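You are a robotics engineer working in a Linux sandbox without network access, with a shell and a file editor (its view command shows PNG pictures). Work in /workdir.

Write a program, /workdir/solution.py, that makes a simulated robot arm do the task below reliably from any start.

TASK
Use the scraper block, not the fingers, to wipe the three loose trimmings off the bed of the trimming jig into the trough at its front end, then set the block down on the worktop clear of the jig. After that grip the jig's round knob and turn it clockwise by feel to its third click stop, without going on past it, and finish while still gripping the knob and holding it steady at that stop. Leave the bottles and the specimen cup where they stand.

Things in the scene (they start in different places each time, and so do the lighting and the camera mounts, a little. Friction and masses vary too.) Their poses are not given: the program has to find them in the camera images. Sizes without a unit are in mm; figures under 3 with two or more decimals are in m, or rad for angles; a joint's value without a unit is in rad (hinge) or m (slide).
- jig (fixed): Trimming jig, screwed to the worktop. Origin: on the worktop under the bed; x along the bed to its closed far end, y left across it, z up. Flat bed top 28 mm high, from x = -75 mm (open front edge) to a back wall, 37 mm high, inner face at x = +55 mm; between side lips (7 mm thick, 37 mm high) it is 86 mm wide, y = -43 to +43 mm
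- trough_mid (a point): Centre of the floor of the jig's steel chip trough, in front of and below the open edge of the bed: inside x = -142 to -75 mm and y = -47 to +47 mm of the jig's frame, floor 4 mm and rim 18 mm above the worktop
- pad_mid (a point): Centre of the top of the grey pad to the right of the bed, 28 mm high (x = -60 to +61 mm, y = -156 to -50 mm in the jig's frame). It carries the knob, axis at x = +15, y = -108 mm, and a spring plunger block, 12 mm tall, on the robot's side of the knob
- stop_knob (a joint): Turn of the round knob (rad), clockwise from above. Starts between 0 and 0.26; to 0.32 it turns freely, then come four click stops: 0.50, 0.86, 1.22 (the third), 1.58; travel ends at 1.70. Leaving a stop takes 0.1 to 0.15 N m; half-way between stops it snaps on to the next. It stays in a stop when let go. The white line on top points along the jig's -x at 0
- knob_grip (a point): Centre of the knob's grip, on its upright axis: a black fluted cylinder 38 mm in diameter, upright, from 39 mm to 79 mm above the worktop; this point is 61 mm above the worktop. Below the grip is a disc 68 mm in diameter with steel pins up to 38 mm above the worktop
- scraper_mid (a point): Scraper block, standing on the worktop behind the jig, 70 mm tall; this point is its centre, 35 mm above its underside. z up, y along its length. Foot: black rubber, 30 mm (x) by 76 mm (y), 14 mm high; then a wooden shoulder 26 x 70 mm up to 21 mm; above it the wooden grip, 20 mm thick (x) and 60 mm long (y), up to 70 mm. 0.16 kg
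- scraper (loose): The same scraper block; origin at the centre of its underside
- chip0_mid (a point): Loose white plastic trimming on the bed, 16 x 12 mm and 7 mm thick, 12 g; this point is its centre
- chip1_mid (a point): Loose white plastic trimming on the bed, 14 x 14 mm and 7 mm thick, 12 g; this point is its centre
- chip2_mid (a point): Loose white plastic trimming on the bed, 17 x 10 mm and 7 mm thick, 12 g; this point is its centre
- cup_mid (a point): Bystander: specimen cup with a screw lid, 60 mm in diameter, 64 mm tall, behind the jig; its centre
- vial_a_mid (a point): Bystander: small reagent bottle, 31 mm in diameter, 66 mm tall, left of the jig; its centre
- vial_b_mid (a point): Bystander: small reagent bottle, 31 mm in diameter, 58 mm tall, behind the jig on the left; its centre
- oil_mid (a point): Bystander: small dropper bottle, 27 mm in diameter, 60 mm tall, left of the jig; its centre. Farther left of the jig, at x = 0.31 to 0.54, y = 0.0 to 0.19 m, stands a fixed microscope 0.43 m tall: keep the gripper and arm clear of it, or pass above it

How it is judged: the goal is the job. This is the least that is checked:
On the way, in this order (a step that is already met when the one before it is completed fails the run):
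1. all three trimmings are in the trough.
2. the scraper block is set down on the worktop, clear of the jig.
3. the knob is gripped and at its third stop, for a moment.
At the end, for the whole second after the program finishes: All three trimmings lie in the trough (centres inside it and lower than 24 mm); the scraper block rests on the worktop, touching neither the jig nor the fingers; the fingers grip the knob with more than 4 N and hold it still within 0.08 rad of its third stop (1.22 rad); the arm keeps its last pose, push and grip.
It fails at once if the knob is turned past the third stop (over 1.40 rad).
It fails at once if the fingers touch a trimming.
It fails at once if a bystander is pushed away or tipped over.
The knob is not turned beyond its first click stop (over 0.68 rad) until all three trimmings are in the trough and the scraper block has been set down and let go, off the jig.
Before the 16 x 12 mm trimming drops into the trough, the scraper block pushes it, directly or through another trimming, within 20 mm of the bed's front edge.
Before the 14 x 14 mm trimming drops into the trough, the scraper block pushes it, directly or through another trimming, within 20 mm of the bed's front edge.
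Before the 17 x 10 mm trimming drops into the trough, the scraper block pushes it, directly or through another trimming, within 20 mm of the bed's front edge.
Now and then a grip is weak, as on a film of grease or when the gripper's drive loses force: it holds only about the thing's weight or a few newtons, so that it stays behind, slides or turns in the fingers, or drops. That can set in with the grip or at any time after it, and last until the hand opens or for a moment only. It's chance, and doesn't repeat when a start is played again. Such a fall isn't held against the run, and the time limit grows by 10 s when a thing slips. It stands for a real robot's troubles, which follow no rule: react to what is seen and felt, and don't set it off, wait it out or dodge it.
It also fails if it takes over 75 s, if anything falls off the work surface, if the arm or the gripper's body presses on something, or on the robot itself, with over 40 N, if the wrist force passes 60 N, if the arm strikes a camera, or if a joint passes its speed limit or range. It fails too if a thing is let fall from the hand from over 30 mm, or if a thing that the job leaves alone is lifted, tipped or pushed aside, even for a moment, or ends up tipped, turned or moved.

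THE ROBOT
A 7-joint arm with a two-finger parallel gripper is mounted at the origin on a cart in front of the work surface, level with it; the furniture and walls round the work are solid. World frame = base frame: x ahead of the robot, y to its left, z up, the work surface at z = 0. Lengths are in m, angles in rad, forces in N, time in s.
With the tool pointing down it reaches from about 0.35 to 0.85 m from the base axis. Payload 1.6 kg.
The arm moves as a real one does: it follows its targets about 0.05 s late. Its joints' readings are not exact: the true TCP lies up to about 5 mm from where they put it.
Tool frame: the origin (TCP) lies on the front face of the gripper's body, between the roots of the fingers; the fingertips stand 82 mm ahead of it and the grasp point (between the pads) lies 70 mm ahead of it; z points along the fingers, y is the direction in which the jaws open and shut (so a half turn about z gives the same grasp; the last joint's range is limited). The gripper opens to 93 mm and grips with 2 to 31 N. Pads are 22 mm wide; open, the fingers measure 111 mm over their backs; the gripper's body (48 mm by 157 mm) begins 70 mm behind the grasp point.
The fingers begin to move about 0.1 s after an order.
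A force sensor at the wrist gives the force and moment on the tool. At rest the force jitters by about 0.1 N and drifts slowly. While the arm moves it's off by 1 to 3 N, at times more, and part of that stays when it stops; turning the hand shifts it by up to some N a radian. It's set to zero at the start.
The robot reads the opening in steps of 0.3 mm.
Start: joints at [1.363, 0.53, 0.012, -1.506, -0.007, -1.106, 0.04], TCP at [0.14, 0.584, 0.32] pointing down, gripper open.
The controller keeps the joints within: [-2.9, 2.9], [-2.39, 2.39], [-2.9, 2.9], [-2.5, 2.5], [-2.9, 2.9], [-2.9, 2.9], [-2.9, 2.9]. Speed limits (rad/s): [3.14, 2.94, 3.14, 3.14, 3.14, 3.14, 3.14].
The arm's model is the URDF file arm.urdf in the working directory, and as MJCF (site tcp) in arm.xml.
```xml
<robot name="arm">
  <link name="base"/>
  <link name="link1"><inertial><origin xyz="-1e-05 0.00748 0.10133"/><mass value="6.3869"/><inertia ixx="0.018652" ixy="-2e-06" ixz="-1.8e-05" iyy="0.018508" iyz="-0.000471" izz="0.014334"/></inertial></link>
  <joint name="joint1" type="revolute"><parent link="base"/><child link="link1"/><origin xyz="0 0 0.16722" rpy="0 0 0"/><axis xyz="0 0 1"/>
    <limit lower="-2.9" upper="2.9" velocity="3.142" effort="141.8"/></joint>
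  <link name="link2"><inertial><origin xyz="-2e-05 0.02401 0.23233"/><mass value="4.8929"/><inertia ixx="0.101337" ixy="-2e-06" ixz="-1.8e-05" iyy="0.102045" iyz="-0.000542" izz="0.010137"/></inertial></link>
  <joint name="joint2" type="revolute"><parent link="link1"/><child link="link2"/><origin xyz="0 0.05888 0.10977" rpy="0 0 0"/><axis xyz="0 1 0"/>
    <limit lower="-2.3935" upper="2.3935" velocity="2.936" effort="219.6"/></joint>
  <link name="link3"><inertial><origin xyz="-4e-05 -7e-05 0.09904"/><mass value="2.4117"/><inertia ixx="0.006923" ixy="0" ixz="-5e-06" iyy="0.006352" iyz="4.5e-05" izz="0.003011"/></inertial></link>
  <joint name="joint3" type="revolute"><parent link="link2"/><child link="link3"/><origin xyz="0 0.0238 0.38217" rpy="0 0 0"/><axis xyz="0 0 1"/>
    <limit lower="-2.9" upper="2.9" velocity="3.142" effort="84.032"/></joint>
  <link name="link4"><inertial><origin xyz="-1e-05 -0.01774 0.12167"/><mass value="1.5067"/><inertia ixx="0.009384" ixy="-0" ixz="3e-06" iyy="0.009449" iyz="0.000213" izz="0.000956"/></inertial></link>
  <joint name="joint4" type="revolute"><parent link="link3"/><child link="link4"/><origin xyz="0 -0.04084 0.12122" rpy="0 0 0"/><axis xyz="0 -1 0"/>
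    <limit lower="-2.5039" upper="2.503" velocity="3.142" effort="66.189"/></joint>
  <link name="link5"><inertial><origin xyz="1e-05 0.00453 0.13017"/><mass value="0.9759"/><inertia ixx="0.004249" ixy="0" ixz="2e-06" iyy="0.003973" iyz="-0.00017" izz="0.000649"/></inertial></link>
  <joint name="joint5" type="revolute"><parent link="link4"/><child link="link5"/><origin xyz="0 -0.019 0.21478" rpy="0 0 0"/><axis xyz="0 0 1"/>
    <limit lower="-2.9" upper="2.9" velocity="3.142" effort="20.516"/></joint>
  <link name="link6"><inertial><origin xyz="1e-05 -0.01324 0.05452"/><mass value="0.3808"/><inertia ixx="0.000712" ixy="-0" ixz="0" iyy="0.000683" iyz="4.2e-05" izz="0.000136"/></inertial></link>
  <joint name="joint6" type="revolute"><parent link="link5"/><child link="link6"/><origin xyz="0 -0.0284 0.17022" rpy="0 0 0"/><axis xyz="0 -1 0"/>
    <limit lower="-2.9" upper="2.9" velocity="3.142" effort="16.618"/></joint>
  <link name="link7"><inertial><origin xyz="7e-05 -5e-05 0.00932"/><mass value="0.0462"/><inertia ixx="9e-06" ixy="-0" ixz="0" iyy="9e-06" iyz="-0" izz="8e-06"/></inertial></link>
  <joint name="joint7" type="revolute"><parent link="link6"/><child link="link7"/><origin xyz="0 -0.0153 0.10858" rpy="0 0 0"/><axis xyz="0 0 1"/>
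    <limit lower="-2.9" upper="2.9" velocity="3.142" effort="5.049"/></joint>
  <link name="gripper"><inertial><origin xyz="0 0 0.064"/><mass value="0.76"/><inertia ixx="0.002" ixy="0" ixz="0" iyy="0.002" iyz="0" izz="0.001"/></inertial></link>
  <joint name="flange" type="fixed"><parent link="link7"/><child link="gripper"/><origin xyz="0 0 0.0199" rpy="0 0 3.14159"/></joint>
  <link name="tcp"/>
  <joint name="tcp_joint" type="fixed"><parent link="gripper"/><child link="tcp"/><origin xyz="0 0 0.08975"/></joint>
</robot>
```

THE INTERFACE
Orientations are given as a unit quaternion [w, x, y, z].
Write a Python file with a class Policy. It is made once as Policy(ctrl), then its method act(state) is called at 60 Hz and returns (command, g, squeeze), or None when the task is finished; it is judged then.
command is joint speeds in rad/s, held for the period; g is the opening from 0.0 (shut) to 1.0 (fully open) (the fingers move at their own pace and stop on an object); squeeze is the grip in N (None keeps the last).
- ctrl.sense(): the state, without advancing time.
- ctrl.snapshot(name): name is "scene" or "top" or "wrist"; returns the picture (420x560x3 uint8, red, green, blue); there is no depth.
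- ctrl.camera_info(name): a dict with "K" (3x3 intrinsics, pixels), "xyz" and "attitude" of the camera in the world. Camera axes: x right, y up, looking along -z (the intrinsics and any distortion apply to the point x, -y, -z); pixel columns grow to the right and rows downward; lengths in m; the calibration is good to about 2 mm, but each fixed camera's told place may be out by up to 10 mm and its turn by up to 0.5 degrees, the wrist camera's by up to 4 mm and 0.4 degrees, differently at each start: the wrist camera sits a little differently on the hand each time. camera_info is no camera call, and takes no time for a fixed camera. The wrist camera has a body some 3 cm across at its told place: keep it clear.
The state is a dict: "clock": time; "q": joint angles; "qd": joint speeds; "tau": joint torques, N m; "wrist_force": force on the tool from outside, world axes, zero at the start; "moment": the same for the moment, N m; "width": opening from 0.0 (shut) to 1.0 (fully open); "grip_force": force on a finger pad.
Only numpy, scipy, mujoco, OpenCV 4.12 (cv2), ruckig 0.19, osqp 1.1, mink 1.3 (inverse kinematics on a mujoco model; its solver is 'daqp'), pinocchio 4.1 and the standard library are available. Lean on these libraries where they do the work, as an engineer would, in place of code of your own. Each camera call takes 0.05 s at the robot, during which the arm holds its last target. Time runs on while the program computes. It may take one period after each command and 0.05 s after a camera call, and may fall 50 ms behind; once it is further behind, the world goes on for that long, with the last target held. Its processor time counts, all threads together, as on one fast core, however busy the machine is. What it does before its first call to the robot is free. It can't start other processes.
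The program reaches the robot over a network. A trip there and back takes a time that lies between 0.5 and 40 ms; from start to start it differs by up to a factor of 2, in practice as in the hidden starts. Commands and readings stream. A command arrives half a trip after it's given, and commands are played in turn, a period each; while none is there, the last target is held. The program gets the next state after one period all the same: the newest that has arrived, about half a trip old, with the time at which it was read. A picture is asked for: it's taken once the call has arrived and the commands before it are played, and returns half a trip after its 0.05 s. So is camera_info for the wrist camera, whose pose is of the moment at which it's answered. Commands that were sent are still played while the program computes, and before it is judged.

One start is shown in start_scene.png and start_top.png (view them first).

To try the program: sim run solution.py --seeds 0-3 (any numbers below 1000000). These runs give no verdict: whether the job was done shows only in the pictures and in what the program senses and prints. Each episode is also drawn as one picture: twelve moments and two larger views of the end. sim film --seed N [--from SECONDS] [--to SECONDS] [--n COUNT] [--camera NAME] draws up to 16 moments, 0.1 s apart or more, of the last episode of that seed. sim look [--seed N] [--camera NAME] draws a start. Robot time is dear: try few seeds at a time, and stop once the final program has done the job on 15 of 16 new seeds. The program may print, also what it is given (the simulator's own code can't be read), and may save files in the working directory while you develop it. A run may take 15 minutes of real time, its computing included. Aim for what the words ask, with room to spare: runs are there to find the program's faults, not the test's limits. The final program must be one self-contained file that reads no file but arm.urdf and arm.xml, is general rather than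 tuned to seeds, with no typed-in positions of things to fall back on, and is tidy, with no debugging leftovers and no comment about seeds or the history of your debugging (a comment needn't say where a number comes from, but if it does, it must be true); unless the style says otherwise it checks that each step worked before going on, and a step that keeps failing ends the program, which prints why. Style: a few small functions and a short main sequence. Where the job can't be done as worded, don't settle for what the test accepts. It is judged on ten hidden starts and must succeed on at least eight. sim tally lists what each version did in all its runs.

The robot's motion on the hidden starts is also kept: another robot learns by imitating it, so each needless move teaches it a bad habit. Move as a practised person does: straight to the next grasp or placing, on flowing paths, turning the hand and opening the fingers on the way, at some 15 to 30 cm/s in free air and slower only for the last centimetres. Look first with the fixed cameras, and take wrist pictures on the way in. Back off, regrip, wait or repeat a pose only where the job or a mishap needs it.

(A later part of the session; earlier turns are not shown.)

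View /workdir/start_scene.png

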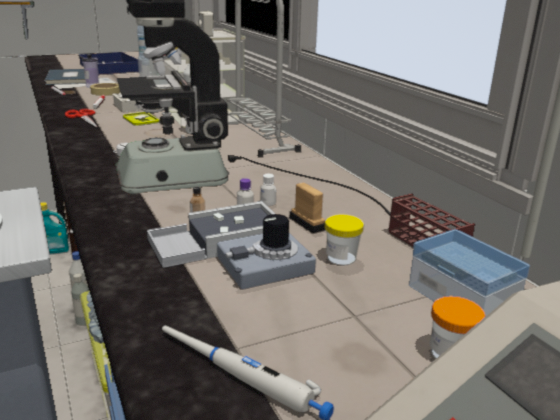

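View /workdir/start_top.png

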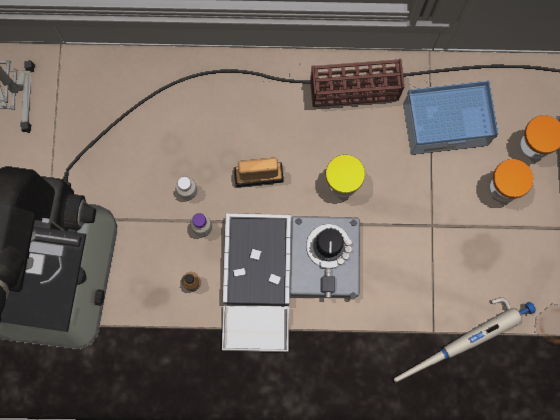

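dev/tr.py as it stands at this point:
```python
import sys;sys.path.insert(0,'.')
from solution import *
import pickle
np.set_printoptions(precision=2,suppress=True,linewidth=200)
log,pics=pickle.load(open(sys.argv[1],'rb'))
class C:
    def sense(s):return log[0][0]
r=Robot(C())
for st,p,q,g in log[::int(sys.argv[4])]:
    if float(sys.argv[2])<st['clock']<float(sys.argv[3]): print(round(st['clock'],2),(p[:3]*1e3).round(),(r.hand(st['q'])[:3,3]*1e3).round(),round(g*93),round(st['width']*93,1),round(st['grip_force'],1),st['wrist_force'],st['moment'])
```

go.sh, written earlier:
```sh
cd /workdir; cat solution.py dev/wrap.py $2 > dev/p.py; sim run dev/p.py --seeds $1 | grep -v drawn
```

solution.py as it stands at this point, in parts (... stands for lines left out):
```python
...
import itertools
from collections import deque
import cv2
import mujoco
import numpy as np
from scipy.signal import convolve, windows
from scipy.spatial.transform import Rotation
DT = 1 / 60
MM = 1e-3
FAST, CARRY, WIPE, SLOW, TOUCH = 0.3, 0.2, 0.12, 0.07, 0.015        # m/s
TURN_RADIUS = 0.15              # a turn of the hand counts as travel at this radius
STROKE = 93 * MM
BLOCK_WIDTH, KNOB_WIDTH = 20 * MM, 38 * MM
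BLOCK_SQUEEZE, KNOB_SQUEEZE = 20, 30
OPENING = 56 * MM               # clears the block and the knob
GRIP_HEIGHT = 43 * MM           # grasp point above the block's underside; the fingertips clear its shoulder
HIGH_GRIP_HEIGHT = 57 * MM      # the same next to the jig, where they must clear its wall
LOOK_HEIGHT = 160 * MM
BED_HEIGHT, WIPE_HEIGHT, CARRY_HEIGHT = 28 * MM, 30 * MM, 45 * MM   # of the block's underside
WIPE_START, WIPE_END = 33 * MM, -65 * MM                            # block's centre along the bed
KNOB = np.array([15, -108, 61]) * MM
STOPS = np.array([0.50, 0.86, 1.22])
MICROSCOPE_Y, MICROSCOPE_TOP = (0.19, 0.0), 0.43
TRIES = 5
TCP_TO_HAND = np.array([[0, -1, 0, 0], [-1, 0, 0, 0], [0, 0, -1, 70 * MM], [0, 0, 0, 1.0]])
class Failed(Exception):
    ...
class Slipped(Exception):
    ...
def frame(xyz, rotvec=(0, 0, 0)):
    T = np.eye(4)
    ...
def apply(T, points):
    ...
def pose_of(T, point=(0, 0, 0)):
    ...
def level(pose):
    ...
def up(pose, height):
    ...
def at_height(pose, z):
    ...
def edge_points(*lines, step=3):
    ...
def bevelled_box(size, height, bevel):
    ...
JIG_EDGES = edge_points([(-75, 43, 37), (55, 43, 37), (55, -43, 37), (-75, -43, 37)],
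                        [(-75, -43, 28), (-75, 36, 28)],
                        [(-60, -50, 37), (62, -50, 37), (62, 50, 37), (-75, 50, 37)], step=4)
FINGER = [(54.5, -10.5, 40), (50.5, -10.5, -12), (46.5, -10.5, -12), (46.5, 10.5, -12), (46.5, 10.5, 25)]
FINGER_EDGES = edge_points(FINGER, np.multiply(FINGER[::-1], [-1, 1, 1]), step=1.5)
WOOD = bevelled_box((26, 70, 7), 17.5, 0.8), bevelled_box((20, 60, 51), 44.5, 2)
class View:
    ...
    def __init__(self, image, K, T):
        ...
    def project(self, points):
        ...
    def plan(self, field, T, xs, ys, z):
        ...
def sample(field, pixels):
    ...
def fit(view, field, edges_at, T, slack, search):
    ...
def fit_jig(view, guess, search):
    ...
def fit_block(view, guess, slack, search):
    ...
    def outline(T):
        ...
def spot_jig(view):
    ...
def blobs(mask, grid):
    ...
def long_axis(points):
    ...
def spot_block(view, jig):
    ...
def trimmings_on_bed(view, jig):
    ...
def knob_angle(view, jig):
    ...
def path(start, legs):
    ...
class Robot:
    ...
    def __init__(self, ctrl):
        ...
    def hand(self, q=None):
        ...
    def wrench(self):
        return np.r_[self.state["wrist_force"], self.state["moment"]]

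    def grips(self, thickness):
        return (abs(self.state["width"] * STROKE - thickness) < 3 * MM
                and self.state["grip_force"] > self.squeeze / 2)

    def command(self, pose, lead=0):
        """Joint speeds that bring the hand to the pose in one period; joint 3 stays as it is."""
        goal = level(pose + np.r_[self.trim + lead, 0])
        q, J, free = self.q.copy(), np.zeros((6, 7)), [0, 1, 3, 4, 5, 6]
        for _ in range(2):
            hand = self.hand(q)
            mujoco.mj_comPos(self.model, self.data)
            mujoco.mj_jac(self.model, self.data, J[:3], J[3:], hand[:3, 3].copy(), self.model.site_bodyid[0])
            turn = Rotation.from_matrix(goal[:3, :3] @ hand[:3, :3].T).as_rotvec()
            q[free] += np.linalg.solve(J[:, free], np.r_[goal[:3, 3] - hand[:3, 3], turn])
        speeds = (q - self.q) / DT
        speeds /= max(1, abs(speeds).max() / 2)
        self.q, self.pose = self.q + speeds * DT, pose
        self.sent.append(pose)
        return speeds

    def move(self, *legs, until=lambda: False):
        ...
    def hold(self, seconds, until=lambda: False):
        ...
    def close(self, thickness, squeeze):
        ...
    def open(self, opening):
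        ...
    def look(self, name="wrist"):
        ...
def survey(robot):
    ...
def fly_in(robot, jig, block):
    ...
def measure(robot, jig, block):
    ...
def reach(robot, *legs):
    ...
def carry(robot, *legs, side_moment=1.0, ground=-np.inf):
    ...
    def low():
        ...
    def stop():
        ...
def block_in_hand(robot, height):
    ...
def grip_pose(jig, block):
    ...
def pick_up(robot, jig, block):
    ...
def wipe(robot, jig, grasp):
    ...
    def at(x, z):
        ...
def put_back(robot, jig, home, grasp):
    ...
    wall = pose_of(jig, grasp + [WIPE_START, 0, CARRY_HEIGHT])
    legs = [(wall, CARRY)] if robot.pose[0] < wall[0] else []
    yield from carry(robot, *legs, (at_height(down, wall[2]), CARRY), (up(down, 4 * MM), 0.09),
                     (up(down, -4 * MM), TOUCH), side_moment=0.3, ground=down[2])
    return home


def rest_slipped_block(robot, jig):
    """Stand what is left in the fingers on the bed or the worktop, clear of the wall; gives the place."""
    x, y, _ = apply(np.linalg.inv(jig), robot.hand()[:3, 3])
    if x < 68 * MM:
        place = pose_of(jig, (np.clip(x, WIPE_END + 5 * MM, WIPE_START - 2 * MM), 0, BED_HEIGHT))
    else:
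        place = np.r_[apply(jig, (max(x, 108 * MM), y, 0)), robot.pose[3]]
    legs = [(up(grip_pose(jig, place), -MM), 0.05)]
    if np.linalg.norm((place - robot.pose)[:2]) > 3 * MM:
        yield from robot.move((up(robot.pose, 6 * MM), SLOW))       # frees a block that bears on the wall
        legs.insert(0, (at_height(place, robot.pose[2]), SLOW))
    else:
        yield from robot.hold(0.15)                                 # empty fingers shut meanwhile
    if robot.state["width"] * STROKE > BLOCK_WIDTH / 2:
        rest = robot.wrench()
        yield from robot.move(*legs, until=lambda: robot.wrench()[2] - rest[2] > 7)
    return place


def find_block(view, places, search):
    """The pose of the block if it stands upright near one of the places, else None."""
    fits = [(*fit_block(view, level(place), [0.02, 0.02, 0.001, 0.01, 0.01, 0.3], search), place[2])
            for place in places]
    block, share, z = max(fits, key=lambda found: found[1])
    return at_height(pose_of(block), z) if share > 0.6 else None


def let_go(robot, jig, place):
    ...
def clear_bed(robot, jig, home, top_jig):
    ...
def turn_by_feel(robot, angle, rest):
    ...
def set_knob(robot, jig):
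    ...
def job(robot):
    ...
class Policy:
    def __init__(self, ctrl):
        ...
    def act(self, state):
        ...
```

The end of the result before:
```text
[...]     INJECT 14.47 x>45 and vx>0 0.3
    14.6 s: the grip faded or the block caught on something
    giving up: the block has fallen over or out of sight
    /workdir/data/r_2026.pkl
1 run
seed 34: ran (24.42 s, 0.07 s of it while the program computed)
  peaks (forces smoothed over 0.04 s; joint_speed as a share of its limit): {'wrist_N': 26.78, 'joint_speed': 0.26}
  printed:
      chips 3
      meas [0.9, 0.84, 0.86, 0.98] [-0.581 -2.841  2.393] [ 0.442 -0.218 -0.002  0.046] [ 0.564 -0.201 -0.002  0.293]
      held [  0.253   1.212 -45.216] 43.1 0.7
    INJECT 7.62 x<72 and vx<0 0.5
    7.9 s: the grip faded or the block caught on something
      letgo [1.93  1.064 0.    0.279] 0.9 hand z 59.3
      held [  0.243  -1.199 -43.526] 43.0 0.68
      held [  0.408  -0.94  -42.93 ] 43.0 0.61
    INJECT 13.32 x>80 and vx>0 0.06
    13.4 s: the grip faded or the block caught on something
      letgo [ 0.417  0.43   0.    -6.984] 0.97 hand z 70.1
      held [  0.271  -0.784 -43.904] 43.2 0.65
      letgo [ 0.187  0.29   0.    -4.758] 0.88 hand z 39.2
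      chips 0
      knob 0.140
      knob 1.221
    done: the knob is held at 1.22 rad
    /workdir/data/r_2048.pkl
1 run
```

```bash
cd /workdir; sim film --seed 30 --from 14.4 --to 17.5 --n 12 --camera wrist;  python3 dev/tr.py data/r_2026.pkl 14.4 16 3; python3 dev/tr.py data/r_2048.pkl 13.3 19 6 | head -30
```

View /workdir/pics/part_3_30.png

```text
picture: /workdir/pics/part_3_30.png
14.44 [ 500. -245.   99.] [ 486. -247.   98.] 0 20.0 20.0 [ 2.92 -1.74 -1.46] [ 0.01  0.   -0.06]
14.49 [ 509. -244.   99.] [ 495. -246.   99.] 0 20.0 20 [ 1.06 -0.74 -1.7 ] [ 0.01  0.   -0.05]
14.54 [ 518. -243.   99.] [ 504. -245.   99.] 0 20.0 20 [ 1.72 -0.23 -1.42] [ 0.01  0.01 -0.05]
14.59 [ 527. -241.   99.] [ 513. -243.   99.] 0 20.0 20 [ 2.57 -1.68 -0.17] [ 0.01  0.01 -0.06]
14.64 [ 533. -240.   99.] [ 522. -242.   99.] 0 20.6 20 [ 3.46 -2.41  0.28] [ 0.03 -0.34 -0.04]
14.69 [ 533. -240.   99.] [ 531. -240.   99.] 0 20.9 20 [ 2.62 -1.45 -0.03] [ 0.11 -0.   -0.06]
14.74 [ 533. -240.   99.] [ 537. -240.   98.] 0 20.9 20 [ 3.45 -0.83 -0.09] [ 0.04 -0.02 -0.07]
14.79 [ 533. -240.  100.] [ 536. -239.   98.] 0 20.9 20 [ 2.42 -1.62 -0.78] [ 0.03 -0.08 -0.05]
14.84 [ 533. -240.  101.] [ 534. -239.   99.] 0 20.9 0.1 [ 1.41  0.1  -0.5 ] [ 0.03 -0.   -0.04]
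14.89 [ 533. -240.  102.] [ 532. -239.  100.] 0 20.9 0.1 [ 1.53 -1.17  0.31] [ 0.06  0.   -0.05]
14.94 [ 533. -240.  103.] [ 532. -239.  102.] 0 20.0 19.8 [ 1.29 -1.17 -1.75] [ 0.02  0.06 -0.06]
14.99 [ 533. -240.  104.] [ 531. -240.  104.] 0 20.0 19.8 [ 2.03 -1.72 -1.45] [ 0.01  0.04 -0.05]
15.04 [ 533. -240.  105.] [ 531. -240.  105.] 0 20.0 19.8 [ 1.39 -1.12 -1.08] [ 0.02  0.05 -0.04]
15.09 [ 533. -240.  105.] [ 532. -240.  105.] 0 20.0 19.8 [ 1.5  -1.46 -1.04] [ 0.01  0.03 -0.04]
15.14 [ 533. -240.  105.] [ 532. -240.  106.] 0 20.0 19.8 [ 1.59 -1.45 -1.14] [ 0.02  0.03 -0.05]
15.19 [ 533. -240.  105.] [ 532. -240.  106.] 0 20.0 19.8 [ 1.48 -1.86 -1.56] [ 0.02  0.03 -0.05]
15.24 [ 532. -240.  105.] [ 532. -240.  106.] 0 20.0 19.8 [ 1.42 -1.66 -1.58] [ 0.02  0.04 -0.05]
15.29 [ 532. -240.  105.] [ 532. -240.  106.] 0 20.0 19.8 [ 0.98 -1.51 -1.54] [ 0.02  0.04 -0.05]
15.34 [ 530. -240.  105.] [ 532. -241.  106.] 0 20.0 19.8 [ 1.46 -1.58 -1.29] [ 0.02  0.01 -0.05]
15.39 [ 528. -241.  105.] [ 531. -241.  105.] 0 20.0 19.8 [ 1.1  -1.34 -1.56] [ 0.02 -0.01 -0.06]
15.44 [ 526. -241.  105.] [ 529. -241.  105.] 0 20.0 19.8 [ 0.78 -0.71 -2.35] [ 0.01  0.   -0.05]
15.49 [ 523. -242.  105.] [ 528. -241.  104.] 0 20.0 20.0 [ 4.93 -0.79 -1.47] [ 0.22 -0.98 -0.12]
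15.54 [ 520. -242.  105.] [ 527. -242.  105.] 0 20.0 20.1 [7.1  0.2  0.87] [ 0.37 -1.56 -0.18]
15.59 [ 517. -243.  105.] [ 525. -242.  106.] 0 20.3 20.3 [ 9.21 -0.01  0.98] [ 0.44 -1.99 -0.29]
15.64 [ 513. -243.  105.] [ 523. -243.  107.] 0 20.3 20.4 [9.65 0.35 1.27] [ 0.38 -2.08 -0.33]
15.69 [ 510. -244.  105.] [ 519. -244.  107.] 0 20.0 19.8 [ 0.47 -2.43  5.81] [-0.44 -0.06 -0.05]
15.74 [ 510. -244.  105.] [ 514. -245.  107.] 56 20.0 19.9 [ 3.41 -2.08  2.6 ] [ 0.01 -0.67 -0.14]
15.79 [ 510. -244.  105.] [ 510. -245.  106.] 56 20.0 20.0 [ 3.64 -1.5   3.92] [ 0.03 -0.74 -0.17]
15.84 [ 510. -244.  105.] [ 509. -245.  106.] 56 21.2 0.0 [ 0.82 -0.9  -0.46] [ 0.01  0.06 -0.05]
15.89 [ 510. -244.  105.] [ 509. -244.  106.] 56 30.1 0.0 [ 1.45 -1.98 -0.07] [ 0.02  0.04 -0.06]
15.94 [ 510. -244.  105.] [ 509. -244.  105.] 56 43.0 0.0 [ 1.35 -1.74 -0.36] [ 0.02  0.02 -0.05]
13.39 [ 536. -205.   86.] [ 524. -207.   86.] 0 20.0 20 [-0.63  0.37 -0.61] [ 0.01 -0.01  0.02]
13.49 [ 542. -204.   86.] [ 541. -204.   86.] 0 20.6 0.2 [ 0.44  1.61 -0.2 ] [ 0.05 -0.15  0.02]
13.59 [ 542. -204.   87.] [ 544. -203.   85.] 0 20.0 20.0 [ 1.56  0.03 -1.01] [-0.02 -0.03  0.02]
13.69 [ 542. -204.   90.] [ 540. -203.   87.] 0 20.0 20.0 [ 0.56  1.46 -1.59] [0.01 0.05 0.02]
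13.79 [ 542. -204.   91.] [ 540. -204.   91.] 0 20.0 20.0 [ 1.02  0.23 -1.43] [-0.    0.01  0.02]
13.89 [ 542. -204.   92.] [ 541. -204.   93.] 0 20.0 20.0 [ 0.61  0.76 -1.48] [-0.01 -0.    0.01]
13.99 [ 542. -204.   92.] [ 542. -205.   93.] 0 20.0 20.0 [ 0.55  0.74 -1.83] [-0.    0.01  0.02]
14.09 [ 543. -204.   92.] [ 542. -205.   93.] 0 20.0 20.0 [ 0.3   1.02 -1.67] [0.01 0.01 0.01]
14.19 [ 546. -205.   91.] [ 543. -205.   92.] 0 20.0 20.0 [ 0.36  0.15 -1.42] [-0.01  0.02  0.02]
14.29 [ 548. -205.   89.] [ 546. -205.   91.] 0 20.0 20.0 [ 0.67  0.23 -1.76] [-0.   -0.01  0.02]
14.39 [ 550. -205.   85.] [ 549. -205.   88.] 0 20.0 20.0 [ 0.79  0.36 -1.71] [ 0.   -0.01  0.02]
14.49 [ 550. -205.   80.] [ 550. -205.   83.] 0 20.0 20.0 [ 0.47  0.02 -1.86] [0.01 0.01 0.02]
14.59 [ 550. -205.   75.] [ 551. -205.   79.] 0 20.0 20.0 [ 1.21 -0.85 -1.51] [ 0.   -0.02  0.02]
14.69 [ 550. -205.   70.] [ 550. -205.   73.] 0 20.0 20.0 [-0.21  0.92 -1.22] [ 0.   -0.01  0.02]
14.79 [ 550. -205.   66.] [ 550. -205.   68.] 56 19.7 20.1 [-1.12  5.9  20.19] [ 0.98 -0.57  0.05]
14.89 [ 550. -205.   66.] [ 551. -205.   68.] 56 20.0 20.0 [-3.    5.29 23.72] [ 0.83  0.7  -0.05]
14.99 [ 550. -205.   66.] [ 551. -205.   67.] 56 36.1 0.0 [ 1.1   0.3  -0.11] [-0.01 -0.01  0.02]
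15.17 [ 550. -205.   65.] [ 550. -204.   66.] 56 55.5 0.0 [0.84 0.57 0.25] [-0.   -0.01  0.  ]
15.27 [ 550. -205.   62.] [ 550. -204.   64.] 56 56.1 0.0 [0.69 0.58 0.1 ] [ 0.01 -0.01  0.01]
15.37 [ 550. -205.   54.] [ 550. -205.   60.] 56 56.1 0.0 [0.87 0.84 0.42] [ 0.   -0.    0.01]
15.47 [ 550. -204.   46.] [ 550. -205.   52.] 56 56.1 0.0 [ 1.66  0.19 -0.04] [-0.    0.    0.01]
15.57 [ 550. -204.   42.] [ 549. -204.   45.] 56 56.1 0.0 [0.4  0.59 0.25] [-0. -0.  0.]
15.67 [ 550. -204.   41.] [ 549. -204.   41.] 56 56.1 0.0 [ 1.07  0.26 -0.29] [-0.    0.    0.01]
15.77 [ 550. -204.   41.] [ 549. -204.   40.] 0 56.1 0.0 [ 0.47  0.4  -0.08] [ 0.01 -0.    0.01]
15.87 [ 550. -204.   41.] [ 550. -204.   41.] 0 51.0 0.0 [0.77 0.67 0.16] [ 0.   -0.01  0.01]
15.97 [ 550. -204.   41.] [ 550. -205.   41.] 0 26.0 0.0 [ 0.75  0.38 -0.04] [-0.   -0.    0.01]
16.07 [ 550. -204.   41.] [ 550. -205.   42.] 0 20.0 20.0 [ 0.4   0.41 -1.19] [-0.    0.01  0.01]
16.17 [ 550. -204.   43.] [ 550. -205.   42.] 0 20.0 20.0 [ 0.64  0.54 -1.4 ] [0.01 0.   0.01]
16.27 [ 550. -204.   51.] [ 549. -204.   46.] 0 20.0 16.3 [ 1.07  0.39 -3.57] [ 0.   -0.    0.01]
16.37 [ 550. -204.   66.] [ 549. -205.   55.] 0 20.0 16.2 [-0.81  0.88 -3.19] [-0.01  0.01  0.01]
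```

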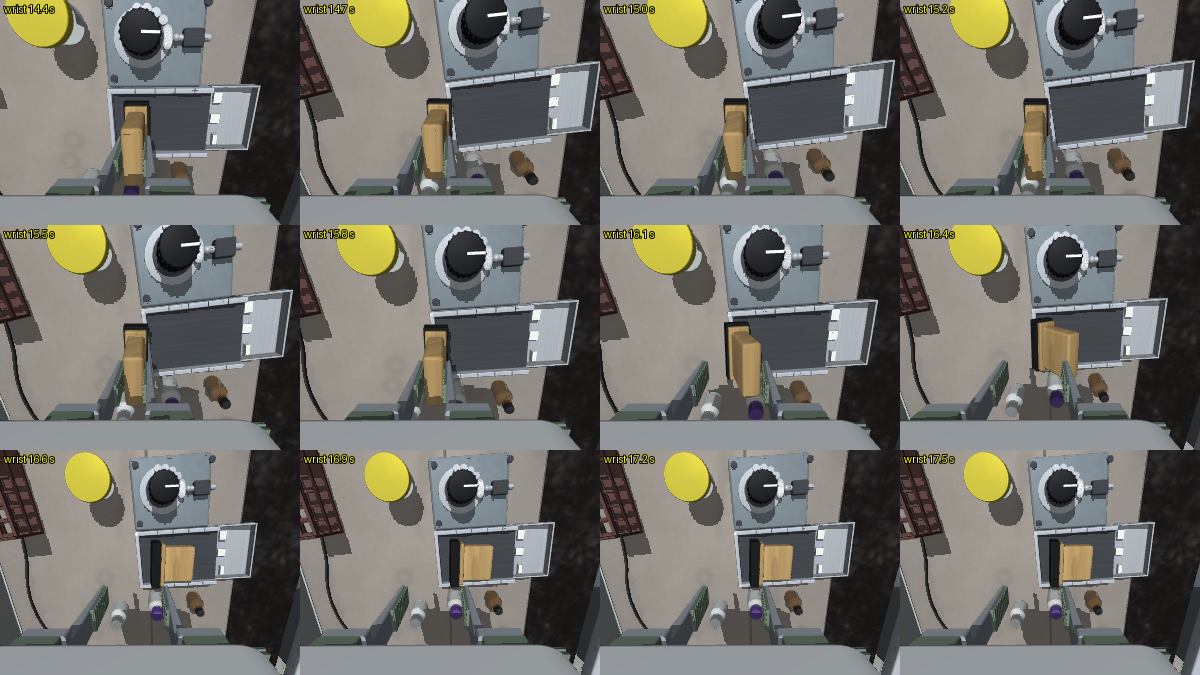

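```bash
cd /workdir; python3 - <<'E'
s=open('solution.py').read()
a=s.index('def rest_slipped_block');b=s.index('def find_block')
s=s[:a]+'''def rest_slipped_block(robot, jig):
    """Stand a block that is still between the fingers on its own side of the wall; gives the place."""
    felt_at, stops_at = apply(np.linalg.inv(jig), [robot.hand()[:3, 3], robot.pose[:3]])
    if max(felt_at[0], stops_at[0]) < 68 * MM:
        place = pose_of(jig, (np.clip(stops_at[0], WIPE_END + 5 * MM, WIPE_START - 2 * MM), 0, BED_HEIGHT))
    else:
        place = np.r_[apply(jig, (max(stops_at[0], 108 * MM), stops_at[1], 0)), robot.pose[3]]
    if np.linalg.norm((place - robot.pose)[:2]) > 3 * MM:
        yield from robot.move((up(robot.pose, 6 * MM), SLOW))       # frees a block that bears on the wall
        yield from robot.move((at_height(place, robot.pose[2]), SLOW), until=robot.empty)
    rest = robot.wrench()
    yield from robot.move((up(grip_pose(jig, place), -MM), 0.04),
                          until=lambda: robot.empty() or robot.wrench()[2] - rest[2] > 7)
    return place


'''+s[b:]
s=s.replace('''    def command(self''','''    def empty(self):
        return self.state["width"] * STROKE < BLOCK_WIDTH / 2

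    def command(self''',1)
open('solution.py','w').write(s)
E
cat solution.py; sh dev/go.sh 30 dev/i1.py
```

```text
"""Wipe the trimmings into the trough with the scraper block, then turn the knob to its third stop.

A pose is (x, y, z, yaw), a frame is a 4x4 matrix. The hand's frame sits at the grasp point with
z up and x along the jaws, so it is parallel to the block's frame when the block is held.
Steps that move the robot are generators that yield one joint-speed command per period.
"""
import itertools
from collections import deque

import cv2
import mujoco
import numpy as np
from scipy.signal import convolve, windows
from scipy.spatial.transform import Rotation

DT = 1 / 60
MM = 1e-3
FAST, CARRY, WIPE, SLOW, TOUCH = 0.3, 0.2, 0.12, 0.07, 0.015        # m/s
TURN_RADIUS = 0.15              # a turn of the hand counts as travel at this radius
STROKE = 93 * MM
BLOCK_WIDTH, KNOB_WIDTH = 20 * MM, 38 * MM
BLOCK_SQUEEZE, KNOB_SQUEEZE = 20, 30
OPENING = 56 * MM               # clears the block and the knob
GRIP_HEIGHT = 43 * MM           # grasp point above the block's underside; the fingertips clear its shoulder
HIGH_GRIP_HEIGHT = 57 * MM      # the same next to the jig, where they must clear its wall
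LOOK_HEIGHT = 160 * MM
BED_HEIGHT, WIPE_HEIGHT, CARRY_HEIGHT = 28 * MM, 30 * MM, 45 * MM   # of the block's underside
WIPE_START, WIPE_END = 33 * MM, -65 * MM                            # block's centre along the bed
KNOB = np.array([15, -108, 61]) * MM
STOPS = np.array([0.50, 0.86, 1.22])
MICROSCOPE_Y, MICROSCOPE_TOP = (0.19, 0.0), 0.43
TRIES = 5
TCP_TO_HAND = np.array([[0, -1, 0, 0], [-1, 0, 0, 0], [0, 0, -1, 70 * MM], [0, 0, 0, 1.0]])


class Failed(Exception):
    """The job cannot go on."""


class Slipped(Exception):
    """The block no longer sits in the fingers as it was gripped."""


# ---------------------------------------------------------------- geometry

def frame(xyz, rotvec=(0, 0, 0)):
    T = np.eye(4)
    T[:3, :3], T[:3, 3] = Rotation.from_rotvec(rotvec).as_matrix(), xyz
    return T


def apply(T, points):
    return np.asarray(points) @ T[:3, :3].T + T[:3, 3]


def pose_of(T, point=(0, 0, 0)):
    return np.r_[apply(T, point), np.arctan2(T[1, 0], T[0, 0])]


def level(pose):
    return frame(pose[:3], (0, 0, pose[3]))


def up(pose, height):
    return pose + [0, 0, height, 0]


def at_height(pose, z):
    return np.r_[pose[:2], z, pose[3]]


def edge_points(*lines, step=3):
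    """Pairs of close points along polylines (mm) whose brighter side is on the left in a picture."""
    pairs = []
    for line in lines:
        for a, b in itertools.pairwise(np.array(line, float)):
            n = max(1, round(np.linalg.norm(b - a) / step))
            points = np.linspace(a, b, 2 * n + 1)[1::2]
            pairs.append(np.stack([points, points + (b - a) / n / 10], 1))
    return np.concatenate(pairs) * MM


def bevelled_box(size, height, bevel):
    """Corners (mm) of a box whose centre is at the given height."""
    signs = np.array(list(itertools.product((-1, 1), repeat=3)))
    return np.vstack([signs * (np.divide(size, 2) - bevel * (1 - e)) for e in np.eye(3)]) + [0, 0, height]


JIG_EDGES = edge_points([(-75, 43, 37), (55, 43, 37), (55, -43, 37), (-75, -43, 37)],
                        [(-75, -43, 28), (-75, 36, 28)],
                        [(-60, -50, 37), (62, -50, 37), (62, 50, 37), (-75, 50, 37)], step=4)
FINGER = [(54.5, -10.5, 40), (50.5, -10.5, -12), (46.5, -10.5, -12), (46.5, 10.5, -12), (46.5, 10.5, 25)]
FINGER_EDGES = edge_points(FINGER, np.multiply(FINGER[::-1], [-1, 1, 1]), step=1.5)
WOOD = bevelled_box((26, 70, 7), 17.5, 0.8), bevelled_box((20, 60, 51), 44.5, 2)


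# ---------------------------------------------------------------- vision

class View:
    """A picture with the frame of its camera (x right, y down, z ahead)."""

    def __init__(self, image, K, T):
        self.K, self.T = K, T
        red, green, blue = cv2.split(cv2.GaussianBlur(image.astype(np.float32), (0, 0), 0.7))
        self.light = (red + green + blue) / 300
        self.wood = 5 * (red - blue) / (red + green + blue + 100)

    def project(self, points):
        rays = (points - self.T[:3, 3]) @ self.T[:3, :3] @ self.K.T
        return rays[..., :2] / rays[..., 2:]

    def plan(self, field, T, xs, ys, z):
        """The field as seen on the plane at height z of frame T, and the grid's points in T."""
        grid = np.stack(np.broadcast_arrays(xs[:, None], ys, z), -1) * MM
        return sample(field, self.project(apply(T, grid))), grid


def sample(field, pixels):
    return cv2.remap(field, pixels.astype(np.float32), None, cv2.INTER_LINEAR)


def fit(view, field, edges_at, T, slack, search):
    """Move frame T until the model's edges lie on steps of the field; also gives the share that do.

    slack is how far T may be out (3 shifts, 3 turns), search the same in pixels.
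    """
    moved = np.zeros(6)
    for reach in (None, 5, 4, 3, 2, 2):
        edges = edges_at(T)
        pixels, ahead = view.project(apply(T, edges)).transpose(1, 0, 2)
        normal = (ahead - pixels)[:, ::-1] * [1, -1]
        normal /= np.linalg.norm(normal, axis=1, keepdims=True)
        if reach:
            steps = np.arange(-reach, reach + 0.1, 0.25)
            shifts = steps[:, None] * normal[:, None]
        else:
            shifts = np.array(list(itertools.product(range(-search, search + 1, 2), repeat=2)))
        rise = (sample(field, (pixels + normal)[:, None] + shifts)
                - sample(field, (pixels - normal)[:, None] + shifts))
        if reach:
            gap = steps[rise.argmax(1)]
            trust = rise.max(1).clip(0, 0.3) / 0.3 * (abs(gap) < reach)
        else:
            gap, trust = normal @ shifts[rise.clip(-0.3, 0.3).sum(0).argmax()], 1
        J = np.stack([((view.project(apply(T @ frame(d[:3], d[3:]), edges[:, 0])) - pixels) * normal).sum(1)
                      for d in np.diag(slack) / 100], 1) * 100
        step = np.zeros(6)
        for scale in (4, 2, 1, 0.7, 0.7):
            weighted = J.T * trust / (1 + ((gap - J @ step) / scale) ** 2)
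            step = np.linalg.solve(weighted @ J + np.eye(6), weighted @ gap - moved)
        moved += step
        T = T @ frame(*np.split(step * slack, 2))
    return T, np.mean((trust > 0.3) & (abs(gap - J @ step) < 1))


def fit_jig(view, guess, search):
    return fit(view, view.light, lambda _: JIG_EDGES, guess, [0.02, 0.02, 0.005, 0.003, 0.003, 0.1], search)


def fit_block(view, guess, slack, search):
    """Fit the outline of the block's two wooden parts."""
    def outline(T):
        corners = [view.project(apply(T, part * MM)).astype(np.float32) for part in WOOD]
        hulls = [cv2.convexHull(c, clockwise=True, returnPoints=False)[:, 0] for c in corners]
        edges = []
        for i, part in enumerate(WOOD):
            pairs, other = edge_points(part[np.r_[hulls[i], hulls[i][0]]]), corners[1 - i][hulls[1 - i]]
            edges += [pair for pair, pixel in zip(pairs, view.project(apply(T, pairs[:, 0])))
                      if cv2.pointPolygonTest(other, tuple(pixel), True) < -0.5]
        return np.array(edges)
    return fit(view, view.wood, outline, guess, slack, search)


def spot_jig(view):
    """Rough frame of the jig: the best match of a dark bed and knob with bright lips and trough."""
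    plan, grid = view.plan(view.light, np.eye(4), np.arange(150, 900, 2.5), np.arange(-650, 200, 2.5), 33)
    u, v = np.mgrid[-62:63, -62:63] * 2.5
    best = []
    for yaw in np.arange(-0.8, 0.81, 0.05):
        x, y = u * np.cos(yaw) + v * np.sin(yaw), v * np.cos(yaw) - u * np.sin(yaw)
        pattern = np.select([(abs(x + 10) < 65) & (abs(y) < 43), (abs(x + 6.5) < 68.5) & (abs(y) < 50),
                             (abs(x + 108) < 33) & (abs(y) < 47), np.hypot(x - 15, y + 108) < 19],
                            [-1, 1.5, 0.8, -1]).astype(np.float32)
        _, score, _, (col, row) = cv2.minMaxLoc(cv2.matchTemplate(plan, pattern, cv2.TM_CCOEFF_NORMED))
        best.append((score, *grid[row + 62, col + 62, :2], 0, yaw))
    return level(np.array(max(best)[1:]))


def blobs(mask, grid):
    """The points of each connected patch of a mask."""
    count, labels = cv2.connectedComponents(mask.astype(np.uint8))
    return [grid[labels == i] for i in range(1, count)]


def long_axis(points):
    return np.linalg.eigh(np.cov(points[:, :2].T))[1][:, 1]


def spot_block(view, jig):
    """Rough frame of the block: the wood-coloured patch behind the jig most like it in length and area."""
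    plan, grid = view.plan(view.wood, jig, np.arange(62, 260, 1.5), np.arange(-150, 150, 1.5), 45)
    patches = [p for p in blobs(plan > np.median(plan) + 0.3, grid) if len(p) > 200]
    if not patches:
        raise Failed("the scraper block is not to be seen")
    wood = min(patches, key=lambda p: np.linalg.norm(np.linalg.eigvalsh(np.cov(p[:, :2].T)) ** 0.5 / MM - [8, 19]))
    dx, dy = long_axis(wood)
    return jig @ frame([*wood.mean(0)[:2], 0], (0, 0, np.arctan(-dx / dy)))


def trimmings_on_bed(view, jig):
    """The points of each white patch on the bed, in the jig's frame."""
    plan, grid = view.plan(view.light, jig, np.arange(-70, 50), np.arange(-39, 40), 35)
    bed = cv2.morphologyEx(plan, cv2.MORPH_OPEN, np.ones((25, 25)))
    white = (plan > 1.6 * bed + 0.1) & (plan > 1.25 * np.percentile(plan, 80))
    white = cv2.morphologyEx(white.astype(np.uint8), cv2.MORPH_OPEN, np.ones((5, 5)))
    return [patch for patch in blobs(white, grid) if len(patch) > 60]


def knob_angle(view, jig):
    """The knob's turn, from the direction of the white line on its top."""
    span = np.arange(-15, 15.1, 0.4)
    plan, grid = view.plan(view.light, jig @ frame([*KNOB[:2], 0]), span, span, 79)
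    top = np.hypot(grid[..., 0], grid[..., 1]) < 15 * MM
    black, white = np.percentile(plan[top], [50, 98])
    patches = [p for p in blobs(top & (plan > 0.7 * black + 0.3 * white), grid) if 100 < len(p) < 700]
    if not patches:
        raise Failed("the knob's white line is not to be seen")
    line = min(patches, key=lambda p: np.linalg.norm(p.mean(0)[:2]))
    axis = long_axis(line)
    dx, dy = axis * np.sign(axis @ line.mean(0)[:2])
    return np.arctan2(dy, -dx)


# ---------------------------------------------------------------- motion

def path(start, legs):
    """Poses and accelerations, a period apart, along straight legs (pose, speed) with rounded corners."""
    corners = np.array([start] + [pose for pose, _ in legs])
    lengths = np.linalg.norm(np.diff(corners, axis=0) * [1, 1, 1, TURN_RADIUS], axis=1)
    times = np.r_[0, np.cumsum(lengths / [speed for _, speed in legs] + 1e-6)]
    window = windows.cosine(24)[:, None]
    ticks = np.arange(-len(window), times[-1] / DT + len(window) + 1) * DT
    poses = np.column_stack([np.interp(ticks, times, column) for column in corners.T])
    poses = convolve(poses, window / window.sum(), "valid")
    return zip(poses[1:-1], np.diff(poses[:, :3], 2, axis=0) / DT ** 2)


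class Robot:
    """The arm with its hand pointing down, the gripper and the cameras."""

    def __init__(self, ctrl):
        self.model = mujoco.MjModel.from_xml_path("arm.xml")
        self.data = mujoco.MjData(self.model)
        self.ctrl, self.state = ctrl, ctrl.sense()
        self.opening, self.squeeze = STROKE, BLOCK_SQUEEZE
        self.q, self.pose = np.array(self.state["q"]), pose_of(self.hand())
        self.pose[3] %= 2 * np.pi
        self.sent = deque([self.pose] * 4, maxlen=4)        # the arm is about this many periods late
        self.trim = np.zeros(3)                             # added to every position commanded
        self.mount_error = np.eye(4)

    def hand(self, q=None):
        """The hand's frame at the given joint angles, or at those last read."""
        self.data.qpos[:] = self.state["q"] if q is None else q
        mujoco.mj_kinematics(self.model, self.data)
        tcp = frame(self.data.site_xpos[0])
        tcp[:3, :3] = self.data.site_xmat[0].reshape(3, 3)
        return tcp @ TCP_TO_HAND

    def wrench(self):
        return np.r_[self.state["wrist_force"], self.state["moment"]]

    def grips(self, thickness):
        return (abs(self.state["width"] * STROKE - thickness) < 3 * MM
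                and self.state["grip_force"] > self.squeeze / 2)

    def empty(self):
        return self.state["width"] * STROKE < BLOCK_WIDTH / 2

    def command(self, pose, lead=0):
        """Joint speeds that bring the hand to the pose in one period; joint 3 stays as it is."""
        goal = level(pose + np.r_[self.trim + lead, 0])
        q, J, free = self.q.copy(), np.zeros((6, 7)), [0, 1, 3, 4, 5, 6]
        for _ in range(2):
            hand = self.hand(q)
            mujoco.mj_comPos(self.model, self.data)
            mujoco.mj_jac(self.model, self.data, J[:3], J[3:], hand[:3, 3].copy(), self.model.site_bodyid[0])
            turn = Rotation.from_matrix(goal[:3, :3] @ hand[:3, :3].T).as_rotvec()
            q[free] += np.linalg.solve(J[:, free], np.r_[goal[:3, 3] - hand[:3, 3], turn])
        speeds = (q - self.q) / DT
        speeds /= max(1, abs(speeds).max() / 2)
        self.q, self.pose = self.q + speeds * DT, pose
        self.sent.append(pose)
        return speeds

    def move(self, *legs, until=lambda: False):
        """Run along the legs, trimming away sag across the path; True if the condition cut it short."""
        for pose, acceleration in path(self.pose, legs):
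            if until():
                return True
            error, way = self.sent[0][:3] - self.hand()[:3, 3], (self.sent[1] - self.sent[0])[:3] / DT
            error -= way * (way @ error) / (way @ way + 0.02 ** 2)
            self.trim = np.clip(self.trim + 2.5 * error * DT, -3 * MM, 3 * MM)
            yield self.command(pose, lead=0.0025 * acceleration)
        return False

    def hold(self, seconds, until=lambda: False):
        for _ in range(round(seconds / DT)):
            if until():
                return
            yield self.command(self.pose)

    def close(self, thickness, squeeze):
        """Shut the fingers; True once they grip something of that thickness."""
        self.opening, self.squeeze = 0, squeeze
        yield from self.hold(0.6, until=lambda: self.grips(thickness))
        yield from self.hold(0.05)
        return self.grips(thickness)

    def open(self, opening):
        self.opening = opening
        yield from self.hold(0.6, until=lambda: self.state["width"] * STROKE > opening - 15 * MM)

    def look(self, name="wrist"):
        image, info = self.ctrl.snapshot(name), self.ctrl.camera_info(name)
        self.state = self.ctrl.sense()
        T = frame(info["xyz"], Rotation.from_quat(info["attitude"], scalar_first=True).as_rotvec())
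        T = T @ np.diag([1, -1, -1, 1])
        return View(image, info["K"], T @ self.mount_error if name == "wrist" else T)


# ---------------------------------------------------------------- the job

def survey(robot):
    """Frames of the jig and the block as the top camera sees them."""
    view = robot.look("top")
    jig, share = fit_jig(view, spot_jig(view), 4)
    if share < 0.4:
        raise Failed("the jig is not to be seen")
    if any(patch[:, 0].max() > WIPE_START - 16 * MM for patch in trimmings_on_bed(view, jig)):
        raise Failed("there is no room for the block behind the trimmings")
    return jig, spot_block(view, jig)


def fly_in(robot, jig, block):
    """Pass over the microscope and come down above the block, with the jig in view."""
    goal = pose_of(block, (-15 * MM, 0, LOOK_HEIGHT))
    goal[3] = (goal[3] + pose_of(jig)[3]) / 2
    way = goal - robot.pose
    over = [robot.pose + way * (y - robot.pose[1]) / way[1] for y in np.add(MICROSCOPE_Y, [0.11, -0.11])]
    for pose in over:
        pose[2] = MICROSCOPE_TOP + 0.06
    yield from robot.move(*[(pose, FAST) for pose in (*over, goal)])


def measure(robot, jig, block):
    """Calibrate the wrist camera on the open fingers, then refine the jig's frame and the block's pose."""
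    for _ in range(3):
        robot.mount_error = np.eye(4)
        view, hand = robot.look(), robot.hand()
        seen, fingers = fit(view, view.light / 2 + 1.5 * view.wood, lambda _: FINGER_EDGES, hand,
                            [0.004] * 3 + [0.002] * 3, 16)
        robot.mount_error = np.linalg.inv(view.T) @ hand @ np.linalg.inv(seen) @ view.T
        view.T = view.T @ robot.mount_error
        near_jig, lips = fit_jig(view, frame([0, 0, -jig[2, 3]]) @ jig, 34)
        near_block, wood = fit_block(view, near_jig @ np.linalg.inv(jig) @ block,
                                     [0.02, 0.02, 0.0005, 0.003, 0.003, 0.2], 16)
        if min(fingers, lips, wood) > 0.4:
            return level(pose_of(near_jig)), at_height(pose_of(near_block), near_jig[2, 3])
        yield from robot.move((robot.pose + [0.015, 0.01, 0.015, 0], CARRY))
    raise Failed("the wrist camera cannot make out the fingers, the jig and the block")


def reach(robot, *legs):
    """Move with open fingers, which should touch nothing."""
    robot.opening, limit = OPENING, np.linalg.norm(robot.wrench()[:3]) + 15
    if (yield from robot.move(*legs, until=lambda: np.linalg.norm(robot.wrench()[:3]) > limit)):
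        raise Failed("the open hand ran into something")


def carry(robot, *legs, side_moment=1.0, ground=-np.inf):
    """Move the block; stop at once if the grip fades, the block catches, or it bears near hand height `ground`."""
    rest = robot.wrench()

    def low():
        return robot.hand()[2, 3] < ground + 3 * MM

    def stop():
        load = robot.wrench() - rest
        return not robot.grips(BLOCK_WIDTH) or np.hypot(*load[3:5]) > side_moment or load[2] > (4 if low() else 10)
    if (yield from robot.move(*legs, until=stop)) and not low():
        raise Slipped("the grip faded or the block caught on something")


def block_in_hand(robot, height):
    """The block's origin in the hand's frame, provided that it still hangs level, `height` below the hand."""
    view, hand = robot.look(), robot.hand()
    block, share = fit_block(view, hand @ frame([0, 0, -height]), [0.001, 0.005, 0.02, 0.1, 0.01, 0.01], 10)
    held = np.linalg.inv(hand) @ block
    if share < 0.4 or abs(held[2, 3] + height) > 6 * MM or abs(held[2, 1]) > 0.12:
        raise Slipped("the block slid or turned in the fingers")
    return held[:3, 3]


def grip_pose(jig, block):
    by_the_wall = 60 * MM < apply(np.linalg.inv(jig), block[:3])[0] < 104 * MM
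    return up(block, HIGH_GRIP_HEIGHT if by_the_wall else GRIP_HEIGHT)


def pick_up(robot, jig, block):
    """Grip the block and lift it to carrying height; gives the grasp point in the block's frame."""
    grip = grip_pose(jig, block)
    approach = [(up(block, 100 * MM), CARRY), (up(grip, 10 * MM), CARRY)]
    yield from reach(robot, *[leg for leg in approach if leg[0][2] < robot.pose[2]], (grip, SLOW))
    if not (yield from robot.close(BLOCK_WIDTH, BLOCK_SQUEEZE)):
        raise Slipped("the fingers got no firm hold of the block")
    height = robot.hand()[2, 3] - block[2]
    yield from carry(robot, (at_height(grip, jig[2, 3] + CARRY_HEIGHT + height), CARRY))
    return np.array([0, -block_in_hand(robot, height)[1], height])


def wipe(robot, jig, grasp):
    """Lower the block behind the trimmings, skim it to the bed's front edge and lift it."""
    def at(x, z):
        return pose_of(jig, grasp + [x, 0, z])
    yield from carry(robot, (at(WIPE_START, CARRY_HEIGHT), 0.15), (at(WIPE_START, WIPE_HEIGHT), SLOW),
                     (at(WIPE_END, WIPE_HEIGHT), WIPE), (at(WIPE_END, CARRY_HEIGHT), SLOW))


def put_back(robot, jig, home, grasp):
    """Carry the block out over the back wall to its old place and lower it until it bears."""
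    down = pose_of(level(home), grasp)
    wall = pose_of(jig, grasp + [WIPE_START, 0, CARRY_HEIGHT])
    legs = [(wall, CARRY)] if robot.pose[0] < wall[0] else []
    yield from carry(robot, *legs, (at_height(down, wall[2]), CARRY), (up(down, 4 * MM), 0.09),
                     (up(down, -4 * MM), TOUCH), side_moment=0.3, ground=down[2])
    return home


def rest_slipped_block(robot, jig):
    """Stand a block that is still between the fingers on its own side of the wall; gives the place."""
    felt_at, stops_at = apply(np.linalg.inv(jig), [robot.hand()[:3, 3], robot.pose[:3]])
    if max(felt_at[0], stops_at[0]) < 68 * MM:
        place = pose_of(jig, (np.clip(stops_at[0], WIPE_END + 5 * MM, WIPE_START - 2 * MM), 0, BED_HEIGHT))
    else:
        place = np.r_[apply(jig, (max(stops_at[0], 108 * MM), stops_at[1], 0)), robot.pose[3]]
    if np.linalg.norm((place - robot.pose)[:2]) > 3 * MM:
        yield from robot.move((up(robot.pose, 6 * MM), SLOW))       # frees a block that bears on the wall
        yield from robot.move((at_height(place, robot.pose[2]), SLOW), until=robot.empty)
    rest = robot.wrench()
    yield from robot.move((up(grip_pose(jig, place), -MM), 0.04),
                          until=lambda: robot.empty() or robot.wrench()[2] - rest[2] > 7)
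    return place


def find_block(view, places, search):
    """The pose of the block if it stands upright near one of the places, else None."""
    fits = [(*fit_block(view, level(place), [0.02, 0.02, 0.001, 0.01, 0.01, 0.3], search), place[2])
            for place in places]
    block, share, z = max(fits, key=lambda found: found[1])
    return at_height(pose_of(block), z) if share > 0.6 else None


def let_go(robot, jig, place):
    """Open the fingers and see where the block stands, from higher up if it is not at the place."""
    yield from robot.open(OPENING)
    block = find_block(robot.look(), [place], 16)
    if block is None:
        yield from reach(robot, (at_height(robot.pose, LOOK_HEIGHT), CARRY))
        places = [pose_of(jig, (x * MM, 0, BED_HEIGHT * (x < 60))) for x in (-40, 20, 90, 140)]
        block = find_block(robot.look(), [place, *places], 36)
    if block is None:
        raise Failed("the block has fallen over or out of sight")
    return block


def clear_bed(robot, jig, home, top_jig):
    """Wipe the bed and put the block back, gripping afresh after a slip and wiping again if need be."""
    block, wiped = home, False
    for _ in range(TRIES):
        try:
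            grasp = yield from pick_up(robot, jig, block)
            if not wiped:
                yield from wipe(robot, jig, grasp)
                wiped = True
                block_in_hand(robot, grasp[2])
            place = yield from put_back(robot, jig, home, grasp)
        except Slipped as slip:
            print(f"{robot.state['clock']:.1f} s: {slip}")
            place = yield from rest_slipped_block(robot, jig)
        block = yield from let_go(robot, jig, place)
        if wiped and np.linalg.norm((block - home)[:3]) < 10 * MM:
            wiped = all(patch[:, 0].mean() > WIPE_START - 15 * MM
                        for patch in trimmings_on_bed(robot.look("top"), top_jig))
            if wiped:
                return
    raise Failed("the block keeps slipping or trimmings stay on the bed")


def turn_by_feel(robot, angle, rest):
    """Turn the gripped knob from the angle to the third click; stop early if a click fails to come.

    The torque falls on the way into a stop and jumps up at its centre: that jump is the click.
    The hand gives way to forces, so that it settles on the knob's axis.
    """
    start, start_yaw = robot.pose, pose_of(robot.hand())[3]
    ahead, lowest = [stop for stop in STOPS if stop > angle + 0.1], np.inf
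    legs = [(start - [0, 0, 0, STOPS[-1] + past - angle], rate * TURN_RADIUS)
            for past, rate in ((-0.06, 0.8), (0.08, 0.15))]
    for pose, _ in path(start, legs):
        turned, torque = angle + start_yaw - pose_of(robot.hand())[3], robot.wrench()[5]
        if not ahead or turned > ahead[0] + 0.1 or not robot.grips(KNOB_WIDTH):
            break
        if turned > ahead[0] - 0.1:
            lowest = min(lowest, torque)
            if torque > lowest + 0.1:
                ahead, lowest = ahead[1:], np.inf
        robot.trim += 0.6 * MM * (robot.wrench() - rest)[:3] * DT
        yield robot.command(pose)
    yield from robot.hold(0.15)


def set_knob(robot, jig):
    """Grip the knob and turn it to the third stop; the white line confirms it, else grip afresh."""
    grip = pose_of(jig, KNOB)
    over = up(grip, 50 * MM)
    yield from reach(robot, (at_height(robot.pose, over[2]), CARRY), (over, CARRY),
                     (up(grip, 10 * MM), 0.15), (grip, SLOW))
    for _ in range(TRIES):
        rest = robot.wrench()
        if (yield from robot.close(KNOB_WIDTH, KNOB_SQUEEZE)):
            yield from turn_by_feel(robot, knob_angle(robot.look(), jig), rest)
        angle = knob_angle(robot.look(), jig)
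        if abs(angle - STOPS[-1]) < 0.05 and robot.grips(KNOB_WIDTH):
            print(f"done: the knob is held at {angle:.2f} rad")
            return
        print(f"{robot.state['clock']:.1f} s: the grip on the knob gave way at {angle:.2f} rad")
        yield from robot.open(OPENING)
        yield from reach(robot, (grip - [0, 0, 0, angle - 0.15], CARRY))
    raise Failed("the knob keeps slipping in the fingers")


def job(robot):
    top_jig, top_block = survey(robot)
    yield from fly_in(robot, top_jig, top_block)
    jig, block = yield from measure(robot, top_jig, top_block)
    yield from clear_bed(robot, jig, block, top_jig)
    yield from set_knob(robot, jig)


class Policy:
    def __init__(self, ctrl):
        self.robot = Robot(ctrl)
        self.steps = job(self.robot)

    def act(self, state):
        self.robot.state = state
        try:
            return next(self.steps), self.robot.opening / STROKE, self.robot.squeeze
        except StopIteration:
            return None
        except Failed as reason:
            print(f"giving up: {reason}")
            return None
seed 30: ran (29.77 s, 0.12 s of it while the program computed)
  peaks (forces smoothed over 0.04 s; joint_speed as a share of its limit): {'wrist_N': 14.67, 'joint_speed': 0.39}
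  printed:
      chips 3
      meas [0.88, 0.77, 0.85, 0.98] [-2.337 -2.257  1.173] [ 0.458 -0.248 -0.004  0.024] [ 0.585 -0.231 -0.004 -0.281]
      held [  0.331   0.226 -43.312] 42.6 0.68
    INJECT 7.54 x<105 and vx<0 0.2
    7.8 s: the grip faded or the block caught on something
      letgo [-21.516   1.185   0.    -60.121] 0.15 hand z 92.9
      held [  0.25    0.095 -57.001] 57.6 0.71
      held [  0.396  -0.003 -56.397] 57.6 0.62
    INJECT 14.56 x>45 and vx>0 0.3
    14.7 s: the grip faded or the block caught on something
      letgo [ 1.171 -2.846  0.    -2.702] 0.94 hand z 77.4
      held [  0.35    0.032 -45.757] 43.4 0.71
      letgo [ 0.687  0.124  0.    -4.851] 0.85 hand z 43.4
      chips 0
      knob 0.017
    INJECT 24.51 y<-80 and yaw>.9 99
      knob 1.013
    26.2 s: the grip on the knob gave way at 1.01 rad
      knob 1.015
      knob 1.218
    done: the knob is held at 1.22 rad
    /workdir/data/r_2134.pkl
1 run
```

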